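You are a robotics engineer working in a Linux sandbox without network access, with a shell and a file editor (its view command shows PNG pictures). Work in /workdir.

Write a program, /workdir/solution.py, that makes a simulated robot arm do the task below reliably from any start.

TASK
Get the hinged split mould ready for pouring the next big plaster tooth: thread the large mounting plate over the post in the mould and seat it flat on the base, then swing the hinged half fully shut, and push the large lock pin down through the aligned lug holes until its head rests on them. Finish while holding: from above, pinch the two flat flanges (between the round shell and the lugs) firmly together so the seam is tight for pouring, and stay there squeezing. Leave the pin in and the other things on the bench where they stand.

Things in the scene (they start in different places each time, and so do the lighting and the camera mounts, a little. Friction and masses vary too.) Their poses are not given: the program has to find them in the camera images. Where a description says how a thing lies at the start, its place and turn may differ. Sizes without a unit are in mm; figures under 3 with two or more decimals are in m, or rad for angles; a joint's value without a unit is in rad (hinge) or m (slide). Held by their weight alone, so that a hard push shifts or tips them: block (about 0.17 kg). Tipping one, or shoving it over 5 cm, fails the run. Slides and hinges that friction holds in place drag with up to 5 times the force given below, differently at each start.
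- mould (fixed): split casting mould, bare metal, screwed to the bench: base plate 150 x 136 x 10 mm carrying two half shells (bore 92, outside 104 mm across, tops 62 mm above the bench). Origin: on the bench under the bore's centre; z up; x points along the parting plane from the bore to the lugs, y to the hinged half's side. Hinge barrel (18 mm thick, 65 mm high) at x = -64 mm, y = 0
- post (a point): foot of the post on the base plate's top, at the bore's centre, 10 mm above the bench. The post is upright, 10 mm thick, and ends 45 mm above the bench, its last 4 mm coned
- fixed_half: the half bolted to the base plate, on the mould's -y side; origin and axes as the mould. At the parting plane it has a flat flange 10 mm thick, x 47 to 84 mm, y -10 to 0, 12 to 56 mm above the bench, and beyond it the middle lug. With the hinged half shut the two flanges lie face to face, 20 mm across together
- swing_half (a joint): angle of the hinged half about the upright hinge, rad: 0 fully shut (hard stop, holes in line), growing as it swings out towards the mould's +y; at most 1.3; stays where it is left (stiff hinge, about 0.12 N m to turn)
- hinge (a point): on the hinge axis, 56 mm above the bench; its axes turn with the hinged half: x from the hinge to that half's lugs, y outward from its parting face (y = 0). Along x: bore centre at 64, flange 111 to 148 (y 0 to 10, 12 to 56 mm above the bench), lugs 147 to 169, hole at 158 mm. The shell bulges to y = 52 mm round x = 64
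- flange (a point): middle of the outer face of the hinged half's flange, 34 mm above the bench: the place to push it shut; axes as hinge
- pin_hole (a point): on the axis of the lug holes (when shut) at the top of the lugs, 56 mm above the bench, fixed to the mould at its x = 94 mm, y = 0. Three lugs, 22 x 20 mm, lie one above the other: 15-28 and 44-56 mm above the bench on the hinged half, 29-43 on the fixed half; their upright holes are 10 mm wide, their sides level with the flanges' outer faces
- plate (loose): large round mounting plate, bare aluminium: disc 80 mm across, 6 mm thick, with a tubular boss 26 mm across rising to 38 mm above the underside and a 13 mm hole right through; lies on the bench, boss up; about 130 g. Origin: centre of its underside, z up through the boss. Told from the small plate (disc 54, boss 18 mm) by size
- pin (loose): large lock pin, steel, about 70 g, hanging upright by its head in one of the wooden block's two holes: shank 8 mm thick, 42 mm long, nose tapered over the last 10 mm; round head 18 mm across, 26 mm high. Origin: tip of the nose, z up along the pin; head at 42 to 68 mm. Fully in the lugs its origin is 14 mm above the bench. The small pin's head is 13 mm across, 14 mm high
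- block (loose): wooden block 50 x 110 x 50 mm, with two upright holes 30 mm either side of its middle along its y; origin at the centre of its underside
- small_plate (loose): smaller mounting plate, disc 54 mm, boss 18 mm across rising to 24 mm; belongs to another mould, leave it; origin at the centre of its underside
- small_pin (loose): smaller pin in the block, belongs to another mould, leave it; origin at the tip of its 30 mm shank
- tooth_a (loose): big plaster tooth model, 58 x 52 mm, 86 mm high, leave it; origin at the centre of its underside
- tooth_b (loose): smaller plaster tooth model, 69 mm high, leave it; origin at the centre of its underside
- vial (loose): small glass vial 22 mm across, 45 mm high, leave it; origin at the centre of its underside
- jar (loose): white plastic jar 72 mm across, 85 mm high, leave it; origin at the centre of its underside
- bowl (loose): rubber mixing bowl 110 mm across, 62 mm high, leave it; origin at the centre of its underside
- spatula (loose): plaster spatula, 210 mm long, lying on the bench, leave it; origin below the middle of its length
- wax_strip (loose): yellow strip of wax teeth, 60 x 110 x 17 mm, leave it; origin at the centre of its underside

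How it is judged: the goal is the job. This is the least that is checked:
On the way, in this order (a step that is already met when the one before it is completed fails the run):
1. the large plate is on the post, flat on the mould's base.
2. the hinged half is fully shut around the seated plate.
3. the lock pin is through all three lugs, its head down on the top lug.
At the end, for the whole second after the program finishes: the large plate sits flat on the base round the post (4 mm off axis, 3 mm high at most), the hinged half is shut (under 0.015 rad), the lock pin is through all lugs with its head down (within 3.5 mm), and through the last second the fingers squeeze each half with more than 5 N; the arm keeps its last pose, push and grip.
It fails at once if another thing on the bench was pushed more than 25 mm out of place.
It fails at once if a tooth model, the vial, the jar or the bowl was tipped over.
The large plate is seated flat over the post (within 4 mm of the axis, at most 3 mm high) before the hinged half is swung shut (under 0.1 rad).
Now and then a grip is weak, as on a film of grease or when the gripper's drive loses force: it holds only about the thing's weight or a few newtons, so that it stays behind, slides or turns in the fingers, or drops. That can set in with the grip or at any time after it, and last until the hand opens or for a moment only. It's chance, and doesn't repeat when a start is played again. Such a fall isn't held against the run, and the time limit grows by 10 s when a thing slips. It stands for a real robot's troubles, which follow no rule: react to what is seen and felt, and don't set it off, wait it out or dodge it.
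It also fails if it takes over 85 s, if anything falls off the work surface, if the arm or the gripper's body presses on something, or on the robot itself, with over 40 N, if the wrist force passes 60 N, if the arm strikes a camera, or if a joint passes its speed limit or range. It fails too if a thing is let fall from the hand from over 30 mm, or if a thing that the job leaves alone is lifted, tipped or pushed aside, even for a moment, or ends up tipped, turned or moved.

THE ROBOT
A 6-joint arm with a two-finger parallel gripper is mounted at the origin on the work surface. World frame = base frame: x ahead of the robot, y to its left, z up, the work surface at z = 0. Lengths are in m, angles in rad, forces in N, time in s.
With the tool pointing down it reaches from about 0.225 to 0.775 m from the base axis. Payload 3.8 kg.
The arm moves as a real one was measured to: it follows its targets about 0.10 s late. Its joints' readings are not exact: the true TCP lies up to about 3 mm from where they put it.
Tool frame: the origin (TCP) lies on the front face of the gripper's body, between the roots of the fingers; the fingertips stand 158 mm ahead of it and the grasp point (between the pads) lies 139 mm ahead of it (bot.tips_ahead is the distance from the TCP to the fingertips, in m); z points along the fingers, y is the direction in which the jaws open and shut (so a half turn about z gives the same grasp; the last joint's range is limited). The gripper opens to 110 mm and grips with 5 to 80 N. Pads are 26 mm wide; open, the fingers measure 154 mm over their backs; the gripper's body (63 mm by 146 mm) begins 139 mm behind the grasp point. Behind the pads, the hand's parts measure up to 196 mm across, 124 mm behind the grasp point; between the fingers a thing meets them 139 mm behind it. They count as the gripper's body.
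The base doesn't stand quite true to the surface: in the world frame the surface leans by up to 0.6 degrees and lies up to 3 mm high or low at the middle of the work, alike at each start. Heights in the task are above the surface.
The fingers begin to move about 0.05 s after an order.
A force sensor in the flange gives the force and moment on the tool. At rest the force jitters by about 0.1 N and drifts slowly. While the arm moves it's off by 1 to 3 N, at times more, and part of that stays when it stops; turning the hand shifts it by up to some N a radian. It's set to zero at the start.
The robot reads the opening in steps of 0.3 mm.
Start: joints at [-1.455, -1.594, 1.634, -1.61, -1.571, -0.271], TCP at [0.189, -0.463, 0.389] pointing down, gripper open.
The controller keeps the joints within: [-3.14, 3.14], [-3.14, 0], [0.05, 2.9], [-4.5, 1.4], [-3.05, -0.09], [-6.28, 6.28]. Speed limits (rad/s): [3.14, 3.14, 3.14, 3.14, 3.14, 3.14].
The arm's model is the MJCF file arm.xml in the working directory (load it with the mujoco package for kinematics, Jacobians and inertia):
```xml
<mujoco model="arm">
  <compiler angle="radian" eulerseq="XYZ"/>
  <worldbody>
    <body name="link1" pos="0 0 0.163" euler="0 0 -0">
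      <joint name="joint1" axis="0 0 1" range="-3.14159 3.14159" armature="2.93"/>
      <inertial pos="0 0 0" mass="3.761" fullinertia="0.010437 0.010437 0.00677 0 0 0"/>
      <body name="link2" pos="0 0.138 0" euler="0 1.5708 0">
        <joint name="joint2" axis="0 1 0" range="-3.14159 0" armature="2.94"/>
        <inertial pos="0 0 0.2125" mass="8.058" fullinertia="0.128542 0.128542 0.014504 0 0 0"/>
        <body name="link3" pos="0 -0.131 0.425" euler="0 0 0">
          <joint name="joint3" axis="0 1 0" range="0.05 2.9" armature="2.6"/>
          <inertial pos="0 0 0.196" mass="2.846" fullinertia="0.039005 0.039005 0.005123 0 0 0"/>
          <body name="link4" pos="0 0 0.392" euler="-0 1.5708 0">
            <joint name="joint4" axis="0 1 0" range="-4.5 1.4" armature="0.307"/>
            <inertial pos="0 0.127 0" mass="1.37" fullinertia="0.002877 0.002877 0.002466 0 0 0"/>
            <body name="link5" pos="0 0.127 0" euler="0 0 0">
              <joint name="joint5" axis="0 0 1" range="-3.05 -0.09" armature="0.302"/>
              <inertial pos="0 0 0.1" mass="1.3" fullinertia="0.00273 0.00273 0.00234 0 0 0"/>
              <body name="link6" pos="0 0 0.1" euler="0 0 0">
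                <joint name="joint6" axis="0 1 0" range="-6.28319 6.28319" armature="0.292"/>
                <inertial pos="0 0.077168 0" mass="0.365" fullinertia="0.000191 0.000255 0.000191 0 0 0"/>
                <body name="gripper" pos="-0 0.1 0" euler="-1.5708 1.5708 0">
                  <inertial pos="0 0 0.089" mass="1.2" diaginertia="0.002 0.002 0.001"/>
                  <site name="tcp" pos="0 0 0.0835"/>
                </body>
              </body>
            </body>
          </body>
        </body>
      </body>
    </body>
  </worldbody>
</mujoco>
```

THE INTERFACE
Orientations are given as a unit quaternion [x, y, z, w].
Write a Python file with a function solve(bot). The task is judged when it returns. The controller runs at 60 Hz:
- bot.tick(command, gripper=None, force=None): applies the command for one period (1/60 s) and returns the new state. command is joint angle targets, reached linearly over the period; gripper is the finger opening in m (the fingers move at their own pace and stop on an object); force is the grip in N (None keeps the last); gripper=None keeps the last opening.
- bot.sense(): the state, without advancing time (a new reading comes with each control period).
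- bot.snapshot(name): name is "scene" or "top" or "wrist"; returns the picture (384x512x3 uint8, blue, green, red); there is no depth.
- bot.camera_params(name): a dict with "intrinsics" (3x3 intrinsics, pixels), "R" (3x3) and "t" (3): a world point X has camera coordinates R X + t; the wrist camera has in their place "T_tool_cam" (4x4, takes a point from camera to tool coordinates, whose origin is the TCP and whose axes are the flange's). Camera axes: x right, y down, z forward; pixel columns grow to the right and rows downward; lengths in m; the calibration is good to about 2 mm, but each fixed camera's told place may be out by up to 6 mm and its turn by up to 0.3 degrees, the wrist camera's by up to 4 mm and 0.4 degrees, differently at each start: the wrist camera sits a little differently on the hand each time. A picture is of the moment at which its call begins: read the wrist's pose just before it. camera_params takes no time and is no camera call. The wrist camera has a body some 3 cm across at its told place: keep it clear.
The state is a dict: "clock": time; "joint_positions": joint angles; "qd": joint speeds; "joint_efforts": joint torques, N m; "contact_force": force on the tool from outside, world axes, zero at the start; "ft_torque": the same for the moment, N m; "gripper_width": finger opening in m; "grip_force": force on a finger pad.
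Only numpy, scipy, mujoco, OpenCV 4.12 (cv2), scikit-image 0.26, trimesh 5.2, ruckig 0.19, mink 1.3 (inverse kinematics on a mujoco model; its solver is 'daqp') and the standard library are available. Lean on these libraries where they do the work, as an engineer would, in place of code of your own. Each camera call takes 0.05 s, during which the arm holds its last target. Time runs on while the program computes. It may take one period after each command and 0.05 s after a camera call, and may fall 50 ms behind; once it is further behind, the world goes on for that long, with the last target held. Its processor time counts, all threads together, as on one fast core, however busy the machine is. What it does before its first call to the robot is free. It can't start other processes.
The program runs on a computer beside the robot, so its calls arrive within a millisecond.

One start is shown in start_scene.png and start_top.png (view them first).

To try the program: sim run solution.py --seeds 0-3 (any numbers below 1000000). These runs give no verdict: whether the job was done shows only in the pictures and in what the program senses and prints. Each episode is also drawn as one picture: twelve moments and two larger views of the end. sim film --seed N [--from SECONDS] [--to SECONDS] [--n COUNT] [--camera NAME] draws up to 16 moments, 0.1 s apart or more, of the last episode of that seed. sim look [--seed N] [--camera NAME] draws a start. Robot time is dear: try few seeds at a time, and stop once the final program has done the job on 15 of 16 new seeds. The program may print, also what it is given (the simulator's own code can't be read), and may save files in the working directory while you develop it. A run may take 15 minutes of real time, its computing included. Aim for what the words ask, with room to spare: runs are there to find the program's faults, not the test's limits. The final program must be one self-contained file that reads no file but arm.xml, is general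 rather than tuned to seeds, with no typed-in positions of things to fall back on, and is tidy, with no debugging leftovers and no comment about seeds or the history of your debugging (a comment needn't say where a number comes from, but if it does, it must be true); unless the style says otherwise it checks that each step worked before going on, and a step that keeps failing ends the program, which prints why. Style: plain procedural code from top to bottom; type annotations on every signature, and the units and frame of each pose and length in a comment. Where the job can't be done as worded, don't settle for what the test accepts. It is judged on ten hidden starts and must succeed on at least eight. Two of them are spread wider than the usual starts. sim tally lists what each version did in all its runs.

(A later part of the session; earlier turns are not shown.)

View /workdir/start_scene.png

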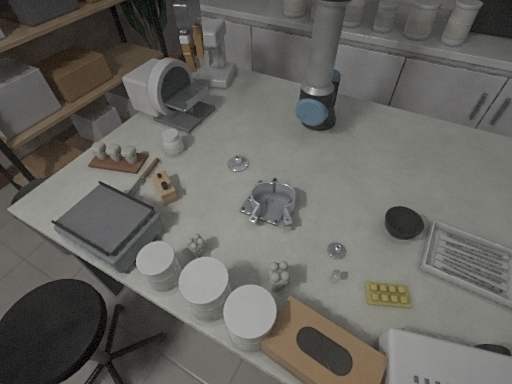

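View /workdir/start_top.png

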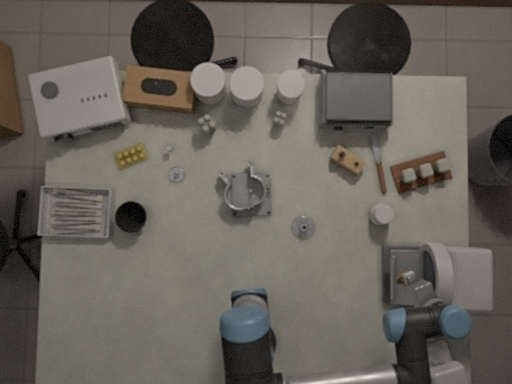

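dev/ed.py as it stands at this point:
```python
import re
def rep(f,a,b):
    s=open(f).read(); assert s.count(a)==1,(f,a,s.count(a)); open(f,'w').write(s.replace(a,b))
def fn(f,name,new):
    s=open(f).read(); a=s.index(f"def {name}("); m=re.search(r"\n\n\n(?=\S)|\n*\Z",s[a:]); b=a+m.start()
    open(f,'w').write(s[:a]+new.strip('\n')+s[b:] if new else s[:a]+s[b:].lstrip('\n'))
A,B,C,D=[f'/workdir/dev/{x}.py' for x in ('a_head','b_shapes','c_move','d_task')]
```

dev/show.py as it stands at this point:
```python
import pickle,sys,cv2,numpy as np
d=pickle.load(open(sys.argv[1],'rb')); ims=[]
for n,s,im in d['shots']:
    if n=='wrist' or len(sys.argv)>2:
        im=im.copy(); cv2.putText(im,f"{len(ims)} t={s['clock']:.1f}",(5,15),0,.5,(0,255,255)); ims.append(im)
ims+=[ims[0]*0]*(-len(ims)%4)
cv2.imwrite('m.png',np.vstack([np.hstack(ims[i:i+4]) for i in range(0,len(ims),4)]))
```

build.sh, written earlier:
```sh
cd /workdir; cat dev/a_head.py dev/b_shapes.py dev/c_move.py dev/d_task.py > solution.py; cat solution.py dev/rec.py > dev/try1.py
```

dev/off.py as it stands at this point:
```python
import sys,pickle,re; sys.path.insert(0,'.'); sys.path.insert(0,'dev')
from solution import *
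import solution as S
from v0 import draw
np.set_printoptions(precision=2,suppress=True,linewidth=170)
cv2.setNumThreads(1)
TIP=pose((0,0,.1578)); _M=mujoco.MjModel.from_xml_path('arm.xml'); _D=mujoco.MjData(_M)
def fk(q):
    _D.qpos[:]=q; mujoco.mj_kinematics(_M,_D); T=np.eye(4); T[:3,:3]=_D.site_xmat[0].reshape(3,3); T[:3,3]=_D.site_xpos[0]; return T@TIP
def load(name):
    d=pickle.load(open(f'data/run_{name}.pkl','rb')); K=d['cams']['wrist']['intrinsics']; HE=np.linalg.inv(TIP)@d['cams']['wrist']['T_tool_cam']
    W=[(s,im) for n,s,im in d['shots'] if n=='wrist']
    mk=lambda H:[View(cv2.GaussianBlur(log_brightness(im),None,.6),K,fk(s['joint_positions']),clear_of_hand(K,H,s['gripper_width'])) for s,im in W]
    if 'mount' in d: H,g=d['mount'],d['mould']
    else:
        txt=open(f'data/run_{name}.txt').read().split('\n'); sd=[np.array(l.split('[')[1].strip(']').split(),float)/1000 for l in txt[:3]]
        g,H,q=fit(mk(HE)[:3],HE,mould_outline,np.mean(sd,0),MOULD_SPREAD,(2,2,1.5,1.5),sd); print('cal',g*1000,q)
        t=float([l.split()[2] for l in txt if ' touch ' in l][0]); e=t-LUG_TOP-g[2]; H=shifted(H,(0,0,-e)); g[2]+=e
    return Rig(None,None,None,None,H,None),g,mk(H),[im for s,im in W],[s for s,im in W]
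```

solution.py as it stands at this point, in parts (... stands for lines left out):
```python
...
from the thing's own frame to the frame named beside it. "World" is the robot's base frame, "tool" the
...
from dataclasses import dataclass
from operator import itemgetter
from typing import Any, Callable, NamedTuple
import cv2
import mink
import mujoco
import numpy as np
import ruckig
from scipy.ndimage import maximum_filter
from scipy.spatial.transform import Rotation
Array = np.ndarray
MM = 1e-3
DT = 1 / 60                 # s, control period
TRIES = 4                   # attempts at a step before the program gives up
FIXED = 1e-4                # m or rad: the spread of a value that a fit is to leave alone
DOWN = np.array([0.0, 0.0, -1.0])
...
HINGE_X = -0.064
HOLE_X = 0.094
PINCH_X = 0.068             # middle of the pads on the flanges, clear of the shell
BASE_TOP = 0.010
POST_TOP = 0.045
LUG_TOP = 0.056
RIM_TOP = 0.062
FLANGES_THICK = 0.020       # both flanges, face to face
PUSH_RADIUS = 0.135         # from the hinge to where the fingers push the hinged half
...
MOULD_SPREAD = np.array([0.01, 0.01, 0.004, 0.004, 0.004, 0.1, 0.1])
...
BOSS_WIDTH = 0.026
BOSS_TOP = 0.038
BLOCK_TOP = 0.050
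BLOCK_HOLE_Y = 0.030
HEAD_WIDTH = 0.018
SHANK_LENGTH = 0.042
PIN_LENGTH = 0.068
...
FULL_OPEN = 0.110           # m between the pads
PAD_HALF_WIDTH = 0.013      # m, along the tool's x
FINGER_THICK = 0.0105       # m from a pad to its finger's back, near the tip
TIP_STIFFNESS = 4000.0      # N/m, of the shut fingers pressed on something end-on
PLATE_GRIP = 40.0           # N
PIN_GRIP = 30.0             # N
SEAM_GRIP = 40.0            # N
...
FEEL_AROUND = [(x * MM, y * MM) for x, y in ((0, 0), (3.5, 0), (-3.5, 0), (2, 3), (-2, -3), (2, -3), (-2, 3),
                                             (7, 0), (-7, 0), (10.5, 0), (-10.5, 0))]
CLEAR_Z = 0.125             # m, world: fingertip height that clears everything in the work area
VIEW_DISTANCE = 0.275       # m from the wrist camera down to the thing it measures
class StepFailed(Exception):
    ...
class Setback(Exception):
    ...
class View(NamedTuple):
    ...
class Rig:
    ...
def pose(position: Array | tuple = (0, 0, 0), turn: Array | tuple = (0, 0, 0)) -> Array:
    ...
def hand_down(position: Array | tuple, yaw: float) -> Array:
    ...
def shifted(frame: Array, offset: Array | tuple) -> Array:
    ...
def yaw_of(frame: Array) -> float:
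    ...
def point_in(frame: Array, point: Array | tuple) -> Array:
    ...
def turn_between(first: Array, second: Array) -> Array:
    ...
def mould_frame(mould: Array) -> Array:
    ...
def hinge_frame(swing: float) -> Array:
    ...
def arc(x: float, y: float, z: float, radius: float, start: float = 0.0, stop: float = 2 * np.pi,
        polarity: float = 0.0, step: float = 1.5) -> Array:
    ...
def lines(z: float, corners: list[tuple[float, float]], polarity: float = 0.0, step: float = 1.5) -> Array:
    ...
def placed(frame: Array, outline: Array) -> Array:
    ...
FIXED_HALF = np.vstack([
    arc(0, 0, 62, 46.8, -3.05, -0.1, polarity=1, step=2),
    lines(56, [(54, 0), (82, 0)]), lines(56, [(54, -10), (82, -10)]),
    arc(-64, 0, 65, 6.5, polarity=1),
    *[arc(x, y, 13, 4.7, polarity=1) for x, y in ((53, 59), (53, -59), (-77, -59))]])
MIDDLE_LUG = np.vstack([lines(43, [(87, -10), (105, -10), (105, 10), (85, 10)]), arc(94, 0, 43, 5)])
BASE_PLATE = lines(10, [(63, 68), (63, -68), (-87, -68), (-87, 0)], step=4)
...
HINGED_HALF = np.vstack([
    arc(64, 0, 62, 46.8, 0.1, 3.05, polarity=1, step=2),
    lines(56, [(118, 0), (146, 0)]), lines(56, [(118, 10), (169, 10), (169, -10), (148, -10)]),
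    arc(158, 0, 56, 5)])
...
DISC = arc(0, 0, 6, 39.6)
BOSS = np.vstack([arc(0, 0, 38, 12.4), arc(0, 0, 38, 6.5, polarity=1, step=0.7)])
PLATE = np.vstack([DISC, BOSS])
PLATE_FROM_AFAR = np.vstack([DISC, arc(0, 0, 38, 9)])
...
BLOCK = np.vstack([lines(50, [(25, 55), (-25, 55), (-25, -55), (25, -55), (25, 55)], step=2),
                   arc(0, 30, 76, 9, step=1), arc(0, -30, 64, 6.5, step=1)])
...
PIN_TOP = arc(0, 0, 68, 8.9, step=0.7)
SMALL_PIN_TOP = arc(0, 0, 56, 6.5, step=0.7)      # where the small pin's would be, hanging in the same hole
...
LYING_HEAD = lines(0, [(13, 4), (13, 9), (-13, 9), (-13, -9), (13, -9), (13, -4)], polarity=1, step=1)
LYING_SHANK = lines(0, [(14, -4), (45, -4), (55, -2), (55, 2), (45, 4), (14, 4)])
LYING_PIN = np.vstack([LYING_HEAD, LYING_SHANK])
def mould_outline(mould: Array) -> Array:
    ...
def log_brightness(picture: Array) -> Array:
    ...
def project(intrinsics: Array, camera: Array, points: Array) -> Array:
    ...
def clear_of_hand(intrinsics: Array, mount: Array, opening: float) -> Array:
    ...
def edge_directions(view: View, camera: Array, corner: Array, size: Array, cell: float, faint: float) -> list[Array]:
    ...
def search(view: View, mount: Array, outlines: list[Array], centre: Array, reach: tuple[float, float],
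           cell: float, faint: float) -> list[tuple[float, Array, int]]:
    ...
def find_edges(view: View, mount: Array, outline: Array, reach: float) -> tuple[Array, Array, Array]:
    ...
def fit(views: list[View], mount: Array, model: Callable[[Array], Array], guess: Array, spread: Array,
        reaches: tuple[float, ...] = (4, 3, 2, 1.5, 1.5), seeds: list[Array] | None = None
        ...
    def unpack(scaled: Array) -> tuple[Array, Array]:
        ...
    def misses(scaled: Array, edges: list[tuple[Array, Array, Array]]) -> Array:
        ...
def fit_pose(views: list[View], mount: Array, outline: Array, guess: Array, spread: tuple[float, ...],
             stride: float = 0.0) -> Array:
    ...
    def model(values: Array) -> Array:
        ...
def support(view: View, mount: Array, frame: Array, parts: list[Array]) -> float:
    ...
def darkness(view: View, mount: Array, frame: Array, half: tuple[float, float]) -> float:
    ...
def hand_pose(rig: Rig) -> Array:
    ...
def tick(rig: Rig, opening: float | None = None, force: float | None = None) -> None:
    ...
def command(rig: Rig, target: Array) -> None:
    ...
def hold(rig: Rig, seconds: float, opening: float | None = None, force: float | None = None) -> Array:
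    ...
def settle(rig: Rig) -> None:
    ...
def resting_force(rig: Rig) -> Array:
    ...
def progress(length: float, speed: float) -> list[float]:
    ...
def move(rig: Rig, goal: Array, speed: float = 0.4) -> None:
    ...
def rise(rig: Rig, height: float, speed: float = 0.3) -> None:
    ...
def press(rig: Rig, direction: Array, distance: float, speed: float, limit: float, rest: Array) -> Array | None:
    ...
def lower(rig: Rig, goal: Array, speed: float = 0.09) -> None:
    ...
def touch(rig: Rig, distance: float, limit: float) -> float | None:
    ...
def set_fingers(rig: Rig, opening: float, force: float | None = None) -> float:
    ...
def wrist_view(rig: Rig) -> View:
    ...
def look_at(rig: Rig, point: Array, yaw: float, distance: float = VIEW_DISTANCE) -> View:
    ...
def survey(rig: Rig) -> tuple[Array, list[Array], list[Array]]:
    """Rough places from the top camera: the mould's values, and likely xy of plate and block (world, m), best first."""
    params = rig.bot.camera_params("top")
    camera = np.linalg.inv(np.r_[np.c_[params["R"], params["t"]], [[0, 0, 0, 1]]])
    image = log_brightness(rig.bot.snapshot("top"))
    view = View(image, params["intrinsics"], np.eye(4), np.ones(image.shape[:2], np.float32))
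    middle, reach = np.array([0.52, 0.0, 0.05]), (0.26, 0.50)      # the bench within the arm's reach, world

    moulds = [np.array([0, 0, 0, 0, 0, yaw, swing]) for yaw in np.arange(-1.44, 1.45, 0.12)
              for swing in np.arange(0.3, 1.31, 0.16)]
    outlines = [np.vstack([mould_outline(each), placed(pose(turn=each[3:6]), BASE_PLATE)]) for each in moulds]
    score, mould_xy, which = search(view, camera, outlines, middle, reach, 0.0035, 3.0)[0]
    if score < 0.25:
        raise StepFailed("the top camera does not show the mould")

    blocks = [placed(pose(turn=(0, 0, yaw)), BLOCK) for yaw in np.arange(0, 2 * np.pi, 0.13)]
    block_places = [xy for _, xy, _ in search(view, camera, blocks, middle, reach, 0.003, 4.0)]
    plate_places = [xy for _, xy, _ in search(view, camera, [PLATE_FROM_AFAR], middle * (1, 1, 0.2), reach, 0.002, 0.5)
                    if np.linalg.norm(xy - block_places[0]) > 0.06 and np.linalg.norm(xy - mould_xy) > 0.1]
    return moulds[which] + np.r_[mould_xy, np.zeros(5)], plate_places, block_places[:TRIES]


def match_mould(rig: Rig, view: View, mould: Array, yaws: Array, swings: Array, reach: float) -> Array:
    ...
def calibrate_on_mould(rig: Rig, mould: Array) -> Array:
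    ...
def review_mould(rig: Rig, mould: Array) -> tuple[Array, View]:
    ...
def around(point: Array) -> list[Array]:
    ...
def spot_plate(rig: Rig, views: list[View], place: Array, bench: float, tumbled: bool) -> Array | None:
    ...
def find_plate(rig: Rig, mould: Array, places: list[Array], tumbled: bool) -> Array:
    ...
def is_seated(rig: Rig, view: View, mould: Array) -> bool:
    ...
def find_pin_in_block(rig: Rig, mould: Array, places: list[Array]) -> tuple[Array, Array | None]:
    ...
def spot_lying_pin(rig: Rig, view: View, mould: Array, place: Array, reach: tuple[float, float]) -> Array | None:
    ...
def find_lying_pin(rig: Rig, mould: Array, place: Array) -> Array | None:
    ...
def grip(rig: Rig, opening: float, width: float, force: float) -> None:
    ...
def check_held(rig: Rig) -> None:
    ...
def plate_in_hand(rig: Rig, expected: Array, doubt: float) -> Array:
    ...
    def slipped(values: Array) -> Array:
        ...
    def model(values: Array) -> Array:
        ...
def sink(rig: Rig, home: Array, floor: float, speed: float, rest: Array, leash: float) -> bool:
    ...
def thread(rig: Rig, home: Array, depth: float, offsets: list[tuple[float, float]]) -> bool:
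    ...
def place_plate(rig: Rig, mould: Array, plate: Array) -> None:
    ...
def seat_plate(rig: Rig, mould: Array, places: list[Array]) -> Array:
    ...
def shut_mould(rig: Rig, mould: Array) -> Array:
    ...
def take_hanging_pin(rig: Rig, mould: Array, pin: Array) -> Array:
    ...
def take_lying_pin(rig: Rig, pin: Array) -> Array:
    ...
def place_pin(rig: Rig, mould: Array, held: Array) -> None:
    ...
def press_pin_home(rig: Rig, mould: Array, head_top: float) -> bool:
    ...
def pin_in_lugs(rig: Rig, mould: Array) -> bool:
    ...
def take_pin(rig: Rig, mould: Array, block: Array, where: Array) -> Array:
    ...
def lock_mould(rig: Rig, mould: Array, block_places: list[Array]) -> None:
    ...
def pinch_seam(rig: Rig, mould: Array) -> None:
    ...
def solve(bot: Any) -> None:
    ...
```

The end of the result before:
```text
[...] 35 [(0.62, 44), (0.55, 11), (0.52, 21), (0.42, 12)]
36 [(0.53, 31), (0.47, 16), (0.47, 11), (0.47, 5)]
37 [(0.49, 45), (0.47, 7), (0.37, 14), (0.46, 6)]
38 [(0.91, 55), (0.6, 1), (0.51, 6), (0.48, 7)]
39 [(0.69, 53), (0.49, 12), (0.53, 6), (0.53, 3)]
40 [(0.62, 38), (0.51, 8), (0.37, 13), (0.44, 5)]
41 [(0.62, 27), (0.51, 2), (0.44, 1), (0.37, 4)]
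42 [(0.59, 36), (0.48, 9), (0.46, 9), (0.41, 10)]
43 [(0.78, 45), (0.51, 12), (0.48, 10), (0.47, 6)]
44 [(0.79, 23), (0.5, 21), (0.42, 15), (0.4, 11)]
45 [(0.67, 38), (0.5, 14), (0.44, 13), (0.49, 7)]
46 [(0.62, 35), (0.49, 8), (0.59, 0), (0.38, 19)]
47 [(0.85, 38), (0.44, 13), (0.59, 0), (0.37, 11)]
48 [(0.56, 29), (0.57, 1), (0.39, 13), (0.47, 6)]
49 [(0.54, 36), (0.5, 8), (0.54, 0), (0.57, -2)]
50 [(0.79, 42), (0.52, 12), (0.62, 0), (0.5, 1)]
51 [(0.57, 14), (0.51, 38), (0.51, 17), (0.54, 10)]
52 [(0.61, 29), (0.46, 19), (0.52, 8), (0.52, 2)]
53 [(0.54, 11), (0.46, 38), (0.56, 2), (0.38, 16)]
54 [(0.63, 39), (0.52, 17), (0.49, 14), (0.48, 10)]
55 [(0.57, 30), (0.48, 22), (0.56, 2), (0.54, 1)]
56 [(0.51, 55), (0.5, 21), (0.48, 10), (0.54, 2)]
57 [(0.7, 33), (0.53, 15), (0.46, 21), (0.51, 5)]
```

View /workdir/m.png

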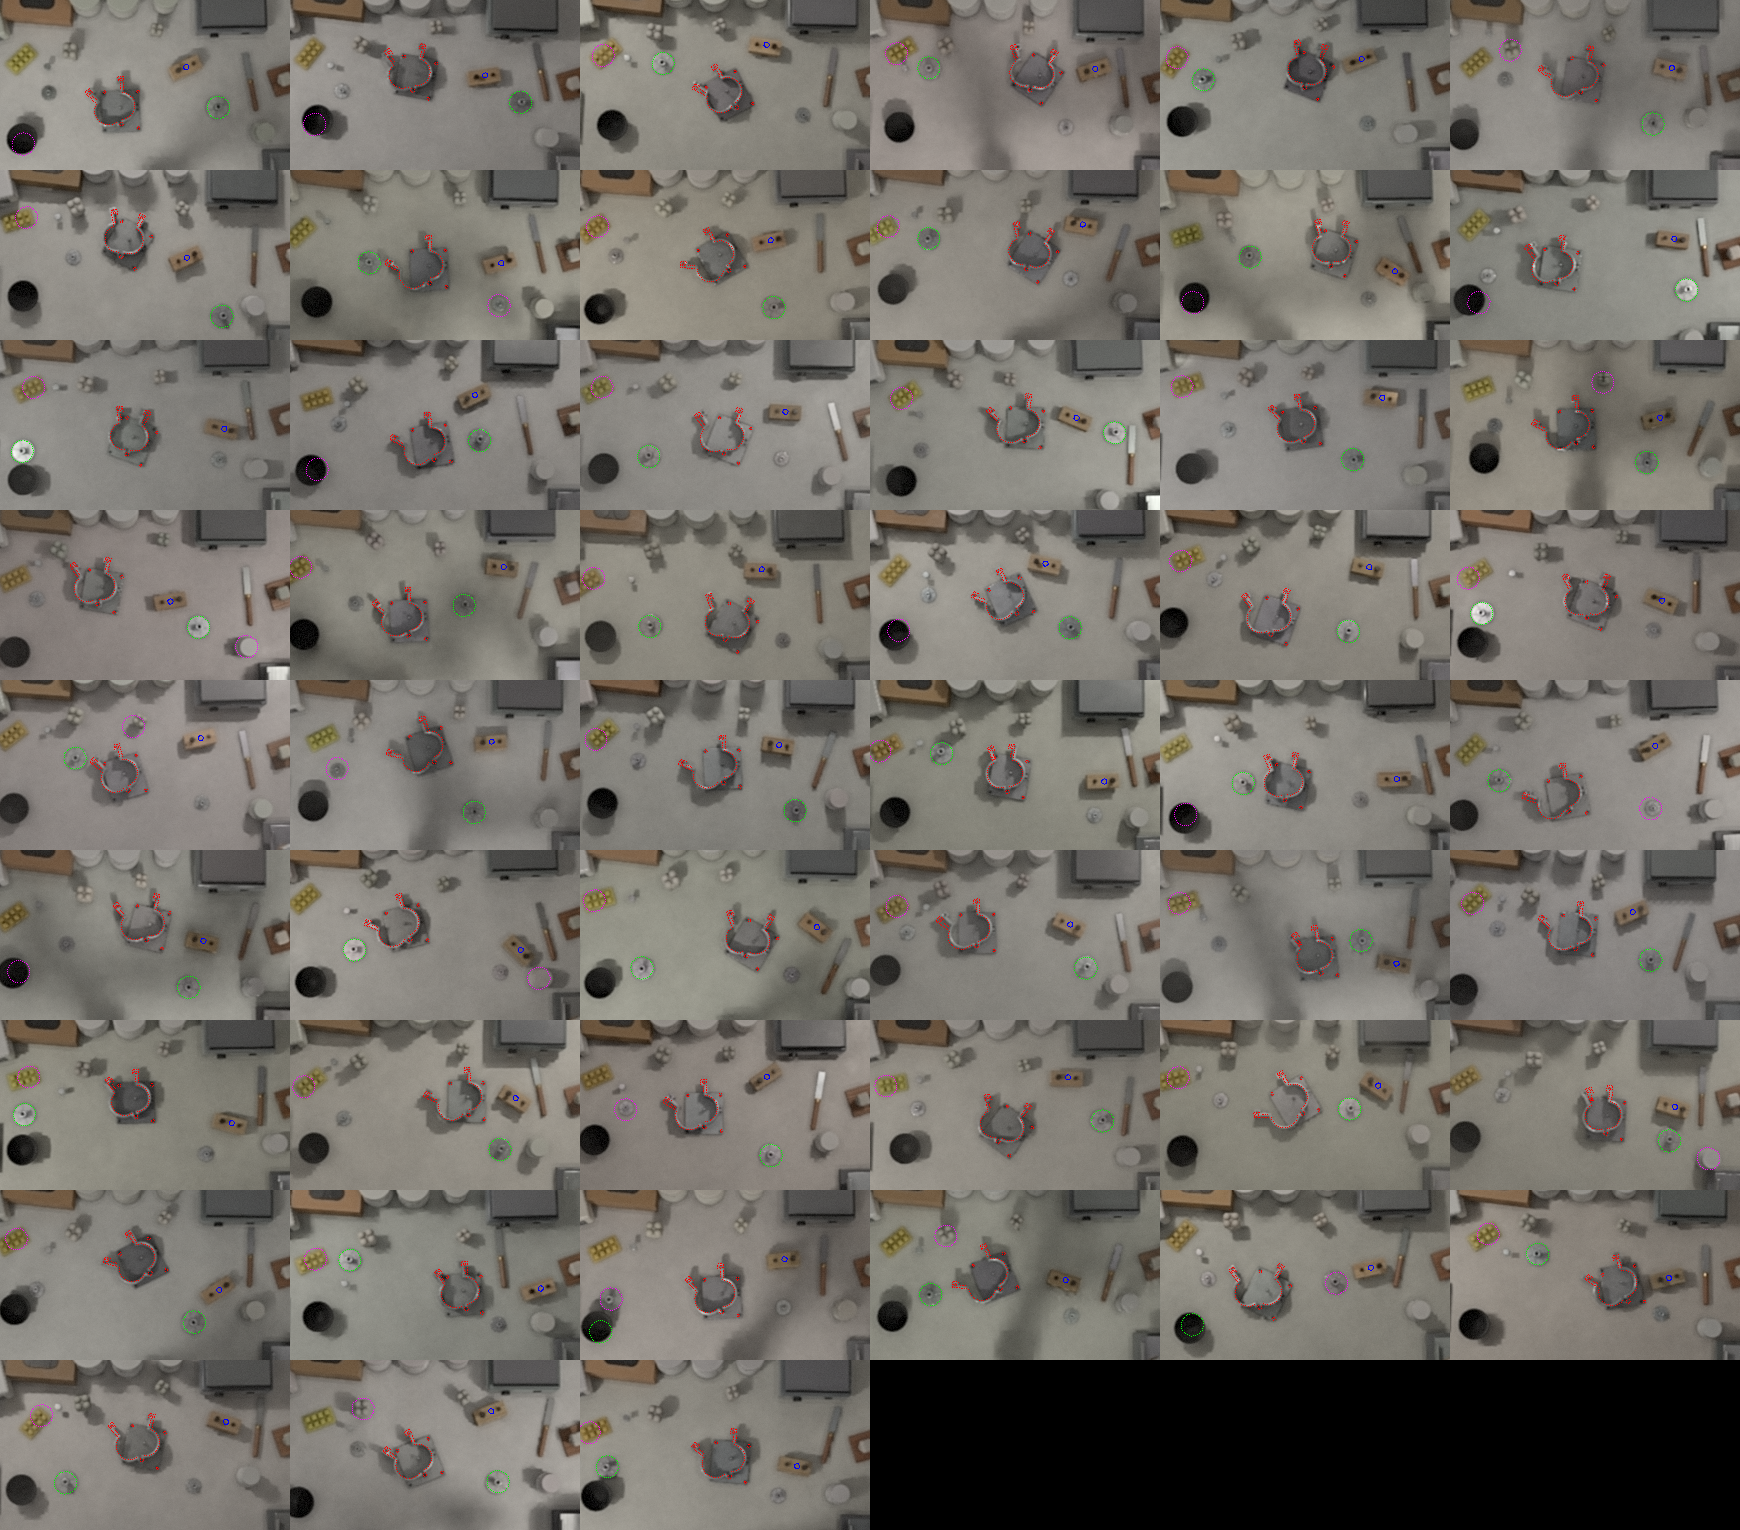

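```bash
cd /workdir; cat > dev/e4.py <<'E'
from ed import *
rep(B,"[:12]","[:16]")
rep(D,'''    plate_places = [xy for _, xy, _ in search(view, camera, [PLATE_FROM_AFAR], middle * (1, 1, 0.2), reach, 0.002, 0.5)
                    if np.linalg.norm(xy - block_places[0]) > 0.06 and np.linalg.norm(xy - mould_xy) > 0.1]
    return moulds[which] + np.r_[mould_xy, np.zeros(5)], plate_places, block_places[:TRIES]
''','''
    # The plate can be nearly the bench's colour; the dark hole in its boss tells it from other round things.
    plates = []
    for score, xy, _ in search(view, camera, [PLATE_FROM_AFAR], middle * (1, 1, 0.2), reach, 0.002, 0.5):
        hole = max(darkness(view, camera, pose((xy[0] + x, xy[1] + y, 0.03)), (0.007, 0.007))
                   for x in (-0.004, 0, 0.004) for y in (-0.004, 0, 0.004))
        if np.linalg.norm(xy - block_places[0]) > 0.06 and np.linalg.norm(xy - mould_xy) > 0.1:
            plates.append((score + 0.01 * min(hole, 30), xy))
    plate_places = [xy for _, xy in sorted(plates, key=itemgetter(0), reverse=True)]
    return moulds[which] + np.r_[mould_xy, np.zeros(5)], plate_places[:TRIES], block_places[:TRIES]
''')
rep(D,"np.array([0.52, 0.0, 0.05]), (0.26, 0.50) ","np.array([0.53, 0.0, 0.05]), (0.23, 0.49) ")
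E
(cd dev; python e4.py); sh dev/build.sh
cat > dev/hook.py <<'E'

import random as _r
_H=dict(t=None,done=set(),until=None)
def _HOOK(s,g,f):
    now=_NOW[0]
    if g==0.0 and f in _DELAY and f not in _H['done']:
        _H['done'].add(f); d=_r.uniform(*_DELAY[f]); _H['t']=now+d; _H['f']=f; print('DROP planned',f,round(d,2),round(now+d,2))
    if _H['t'] and now>=_H['t']:
        _H['t']=None; _H['until']=now+.2; return (.032 if _H['f']==40 else .023),None
    if _H['until'] and now>=_H['until']:
        _H['until']=None; return 0.0,None
    return g,f
E
mk(){ (cat dev/try1.py dev/hook.py; echo "_DELAY=$1") > dev/try2.py; }; mk "{40.0:(1.0,2.3),30.0:(1.0,2.2)}"; time sim run dev/try2.py --seeds 8-11
```

```text
seed 8: ran (62.94 s, 3.11 s of it while the program computed)
  peaks (forces smoothed over 0.04 s; joint_speed as a share of its limit): {'wrist_N': 28.49, 'joint_speed': 0.62}
  printed:
    DROP planned 40.0 1.29 15.3
    plate: it slipped out of the fingers
    plate seated at 29.4 s
    mould shut (-0.005 rad) at 36.9 s
    DROP planned 30.0 1.96 43.11
    pin: it slipped out of the fingers
    pin: the hand met something on its way down
    pin: the hand met something on its way down
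    pin: the hand met something on its way down
    stopped: the large pin would not go home in the lugs
    data/run_222353671
seed 9: ran (60.88 s, 5.22 s of it while the program computed)
  peaks (forces smoothed over 0.04 s; joint_speed as a share of its limit): {'wrist_N': 29.96, 'joint_speed': 0.62}
  printed:
    DROP planned 40.0 1.42 15.97
    plate: it slipped out of the fingers
    plate seated at 30.6 s
    mould shut (-0.000 rad) at 37.8 s
    DROP planned 30.0 1.42 43.28
    pin: it slipped out of the fingers
    stopped: the large pin is nowhere to be seen
    data/run_222356739
seed 10: ran (63.24 s, 1.94 s of it while the program computed)
  peaks (forces smoothed over 0.04 s; joint_speed as a share of its limit): {'wrist_N': 25.48, 'joint_speed': 0.61}
  printed:
    DROP planned 40.0 1.39 15.9
    plate: it slipped out of the fingers
    plate seated at 31.3 s
    mould shut (-0.001 rad) at 38.1 s
    DROP planned 30.0 2.13 44.36
    pin: it slipped out of the fingers
    pin: the hand met something on its way down
    pin home at 59.0 s
    seam: 40 N across 17.8 mm, 0.6 N uneven
    holding the seam at 61.9 s
    data/run_222391278
seed 11: ran (61.05 s, 2.0 s of it while the program computed)
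  peaks (forces smoothed over 0.04 s; joint_speed as a share of its limit): {'wrist_N': 24.67, 'joint_speed': 0.6}
  printed:
    DROP planned 40.0 1.32 15.72
    plate: it slipped out of the fingers
    plate seated at 30.9 s
    mould shut (-0.000 rad) at 37.3 s
    DROP planned 30.0 1.15 42.68
    pin: it slipped out of the fingers
    pin home at 56.8 s
    seam: 40 N across 17.8 mm, 0.0 N uneven
    holding the seam at 59.6 s
    data/run_222354162
seed 8 drawn, picture: /workdir/pics/film_14_8.png
seed 9 drawn, picture: /workdir/pics/film_14_9.png
seed 10 drawn, picture: /workdir/pics/film_14_10.png
seed 11 drawn, picture: /workdir/pics/film_14_11.png
4 run

real	3m0.190s
user	0m0.045s
sys	0m0.012s
```

```bash
cd /workdir; cat > dev/show.py <<'E'
import pickle,sys,cv2,numpy as np
ims=[]
for a in sys.argv[1:]:
    name,t0,t1=(a.split(':')+['0','999'])[:3] if ':' not in a else a.split(':')
    d=pickle.load(open(f'data/run_{name}.pkl','rb'))
    for i,(n,s,im) in enumerate([x for x in d['shots'] if x[0]=='wrist']):
        if float(t0)<=s['clock']<=float(t1):
            im=im.copy(); cv2.putText(im,f"{name[-4:]} #{i} t={s['clock']:.1f}",(5,15),0,.5,(0,255,255)); ims.append(im[:340])
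ims+=[ims[0]*0]*(-len(ims)%4)
cv2.imwrite('m.png',np.vstack([np.hstack(ims[i:i+4]) for i in range(0,len(ims),4)]))
E
python dev/show.py 222353671:43:51 222356739:43:99 222391278:44:50 222354162:42:99; for r in 222353671 222391278 222354162; do echo; awk '$1>43' data/run_$r.txt | grep -v -e support -e darkness | cut -c1-130; done; awk '$1>43' data/run_222356739.txt | paste - - | cut -c1-90 | head -40
```

View /workdir/m.png

```text

48.66 press (np.float64(81.5), array([ 0.1, -3.4,  8.4]), array([637. , -50.4,  41.1]))
54.83 press (np.float64(81.9), array([ 0.3, -1.2,  8. ]), array([636.9, -50.4,  41.1]))
60.96 press (np.float64(81.5), array([-0.6, -1.3,  8. ]), array([637. , -50.5,  41.1]))

45.81 press (np.float64(34.9), None, array([ 667.5, -239.1,   83.8]))
46.38 press (np.float64(28.0), array([-0.7, -0.1,  9.9]), array([ 667.5, -239.1,   73. ]))
49.30 press (np.float64(34.9), None, array([ 667.5, -239.2,   83.8]))
50.27 press (np.float64(28.0), None, array([ 667.5, -239.2,   55.8]))
50.55 set_fingers ((0.0, 30.0), 12.9, 30.4)
53.75 press (np.float64(23.0), None, array([ 637.4, -160.8,  106.8]))
54.65 press (np.float64(11.0), None, array([ 637.4, -160.8,   95.8]))
55.70 press (np.float64(30.0), None, array([ 637.4, -160.8,   65.8]))
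56.18 press (np.float64(7.0), array([-0.2, -1.1,  5.4]), array([ 637.4, -160.8,   61.7]))
56.53 set_fingers ((0.036,), 35.9, 0.0)
57.35 set_fingers ((0.0, 20.0), 0.5, 0.0)
58.72 press (np.float64(23.8), array([-2.2,  1.3,  8.6]), array([ 637.4, -160.8,   79.3]))
58.72 touch 0.08146605029749279
59.32 set_fingers ((0.04,), 39.7, 0.0)
60.98 press (np.float64(66.5), None, array([ 615.1, -147.4,   20.8]))
61.35 set_fingers ((0.0, 12.0), 19.3, 12.0)
61.65 set_fingers ((0.0, 40.0), 17.8, 40.0)

46.33 press (np.float64(35.7), None, array([ 499.1, -348.1,   83.9]))
47.32 press (np.float64(28.0), None, array([ 499.1, -348.1,   55.9]))
47.60 set_fingers ((0.0, 30.0), 14.7, 30.0)
51.67 press (np.float64(23.0), None, array([ 683.4, -153.4,  106.9]))
52.57 press (np.float64(11.0), None, array([ 683.4, -153.4,   95.9]))
53.62 press (np.float64(30.0), None, array([ 683.4, -153.4,   65.9]))
54.12 press (np.float64(7.0), array([-1.3, -0.1,  6.9]), array([ 683.4, -153.4,   61.5]))
54.42 set_fingers ((0.036,), 35.9, 0.0)
55.23 set_fingers ((0.0, 20.0), 0.5, 0.0)
56.50 press (np.float64(23.6), array([-1.7,  0.4,  9. ]), array([ 683.4, -153.4,   80.5]))
56.50 touch 0.0827085731454024
57.10 set_fingers ((0.04,), 39.7, 0.0)
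58.77 press (np.float64(67.5), None, array([ 658.7, -145.2,   20.9]))
59.15 set_fingers ((0.0, 12.0), 19.3, 12.0)
59.45 set_fingers ((0.0, 40.0), 17.8, 40.0)
45.15 support 0.53 (array([ 618.5, -188.7,    1.4]), array([ 0., -0.,  1.]), array([-0.99,
45.15 support 0.35 (array([ 622.1, -216.2,    9.3]), array([-0.,  0.,  1.]), array([ 1., -
45.15 support 0.76 (array([ 613.5, -159.3,    9.4]), array([ 0., -0.,  1.]), array([ 1.,  
46.34 support 0.49 (array([ 641.3, -189.5,   59.2]), array([-0., -0.,  1.]), array([-0.88,
46.34 support 0.52 (array([ 797. , -270.6,    9.9]), array([0., 0., 1.]), array([-0.02, -1
46.34 support 0.47 (array([ 792. , -312.7,    9.3]), array([0., 0., 1.]), array([ 0.01,  1
46.34 support 0.34 (array([ 797. , -355.3,    9.8]), array([0., 0., 1.]), array([-0.02,  1
46.34 support 0.34 (array([502.4, -30.9,  10.1]), array([0., 0., 1.]), array([ 0.94, -0.33
46.34 support 0.43 (array([ 601.9, -222.2,   10. ]), array([ 0., -0.,  1.]), array([ 0.89,
46.34 support 0.32 (array([ 517.4, -371.4,   10.6]), array([0., 0., 1.]), array([ 0.98,  0
46.34 support 0.00 (array([633.2,  44.5,  60.4]), array([-0., -0.,  1.]), array([0.86, 0.5
46.34 support 0.24 (array([555.3, -95.1,  10.2]), array([ 0., -0.,  1.]), array([0.9 , 0.4
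46.34 support 0.14 (array([ 656.4, -375.5,    9.9]), array([-0.,  0.,  1.]), array([ 0.09,
46.34 support 0.32 (array([ 631.4, -145. ,   10.5]), array([-0.,  0.,  1.]), array([ 0.49,
46.34 support 0.29 (array([609.9, -47.7,  10.3]), array([-0., -0.,  1.]), array([0.4 , 0.9
46.34 support 0.27 (array([648.3, -49.9,  10.3]), array([-0.,  0.,  1.]), array([-0.76, -0
46.34 support 0.15 (array([683.3, -36.2,  60.4]), array([ 0., -0.,  1.]), array([-0.9 , -0
46.34 support 0.07 (array([563. ,  13.8,  60.5]), array([-0.,  0.,  1.]), array([ 0.31, -0
46.34 support 0.20 (array([ 709.6, -366.7,   10.3]), array([-0., -0.,  1.]), array([-1.  ,
47.88 support 0.21 (array([ 537.7, -103.8,   60.2]), array([0., 0., 1.]), array([-0.53,  0
47.88 support 0.28 (array([ 517.4, -370.1,   10.1]), array([-0., -0.,  1.]), array([0.99, 
47.88 support 0.33 (array([ 598.6, -190.3,   10. ]), array([ 0., -0.,  1.]), array([ 0.08,
47.88 support 0.32 (array([481.2,  -6.9,  10. ]), array([0., 0., 1.]), array([ 0.34, -0.94
47.88 support 0.24 (array([ 444.9, -396.6,   10. ]), array([ 0., -0.,  1.]), array([ 0.25,
47.88 support 0.01 (array([297.1, -69.1,  10.2]), array([-0.,  0.,  1.]), array([-0.81,  0
47.88 support 0.00 (array([578.9, -92.6,  10.2]), array([-0., -0.,  1.]), array([-0.86, -0
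47.88 support 0.00 (array([ 301.1, -400.4,   10.1]), array([-0.,  0.,  1.]), array([ 0.79,
47.88 support 0.00 (array([371.5,  75.7,  10.2]), array([-0.,  0.,  1.]), array([ 0.62, -0
47.88 support 0.01 (array([ 331. , -248.6,   10.3]), array([-0., -0.,  1.]), array([0.97, 
47.88 support 0.02 (array([ 427.5, -205.2,   60.1]), array([-0., -0.,  1.]), array([-0.9 ,
47.88 support 0.01 (array([ 302.2, -209.3,   10.3]), array([-0., -0.,  1.]), array([ 0.46,
49.67 support 0.30 (array([ 627.9, -195.9,   59.9]), array([-0.,  0.,  1.]), array([-0.89,
49.67 support 0.13 (array([ 772. , -375.1,   60.7]), array([0., 0., 1.]), array([ 0.06, -1
49.67 support 0.30 (array([ 776.5, -270.5,   10.4]), array([-0.,  0.,  1.]), array([-0.12,
49.67 support 0.36 (array([ 633.2, -140.2,   10.1]), array([-0., -0.,  1.]), array([ 0.29,
49.67 support 0.20 (array([653.3,  52.1,  10.4]), array([ 0., -0.,  1.]), array([-0.84, -0
49.67 support 0.23 (array([616.8,  29. ,   9.5]), array([-0.,  0.,  1.]), array([0.9 , 0.4
49.67 support 0.34 (array([ 593.6, -221.6,   10.5]), array([0., 0., 1.]), array([ 0.88,  0
49.67 support 0.00 (array([ 607.6, -372.5,   60.2]), array([ 0., -0.,  1.]), array([-1.  ,
49.67 support 0.22 (array([762.6, -60.2,  10.4]), array([-0., -0.,  1.]), array([ 0.35, -0
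```

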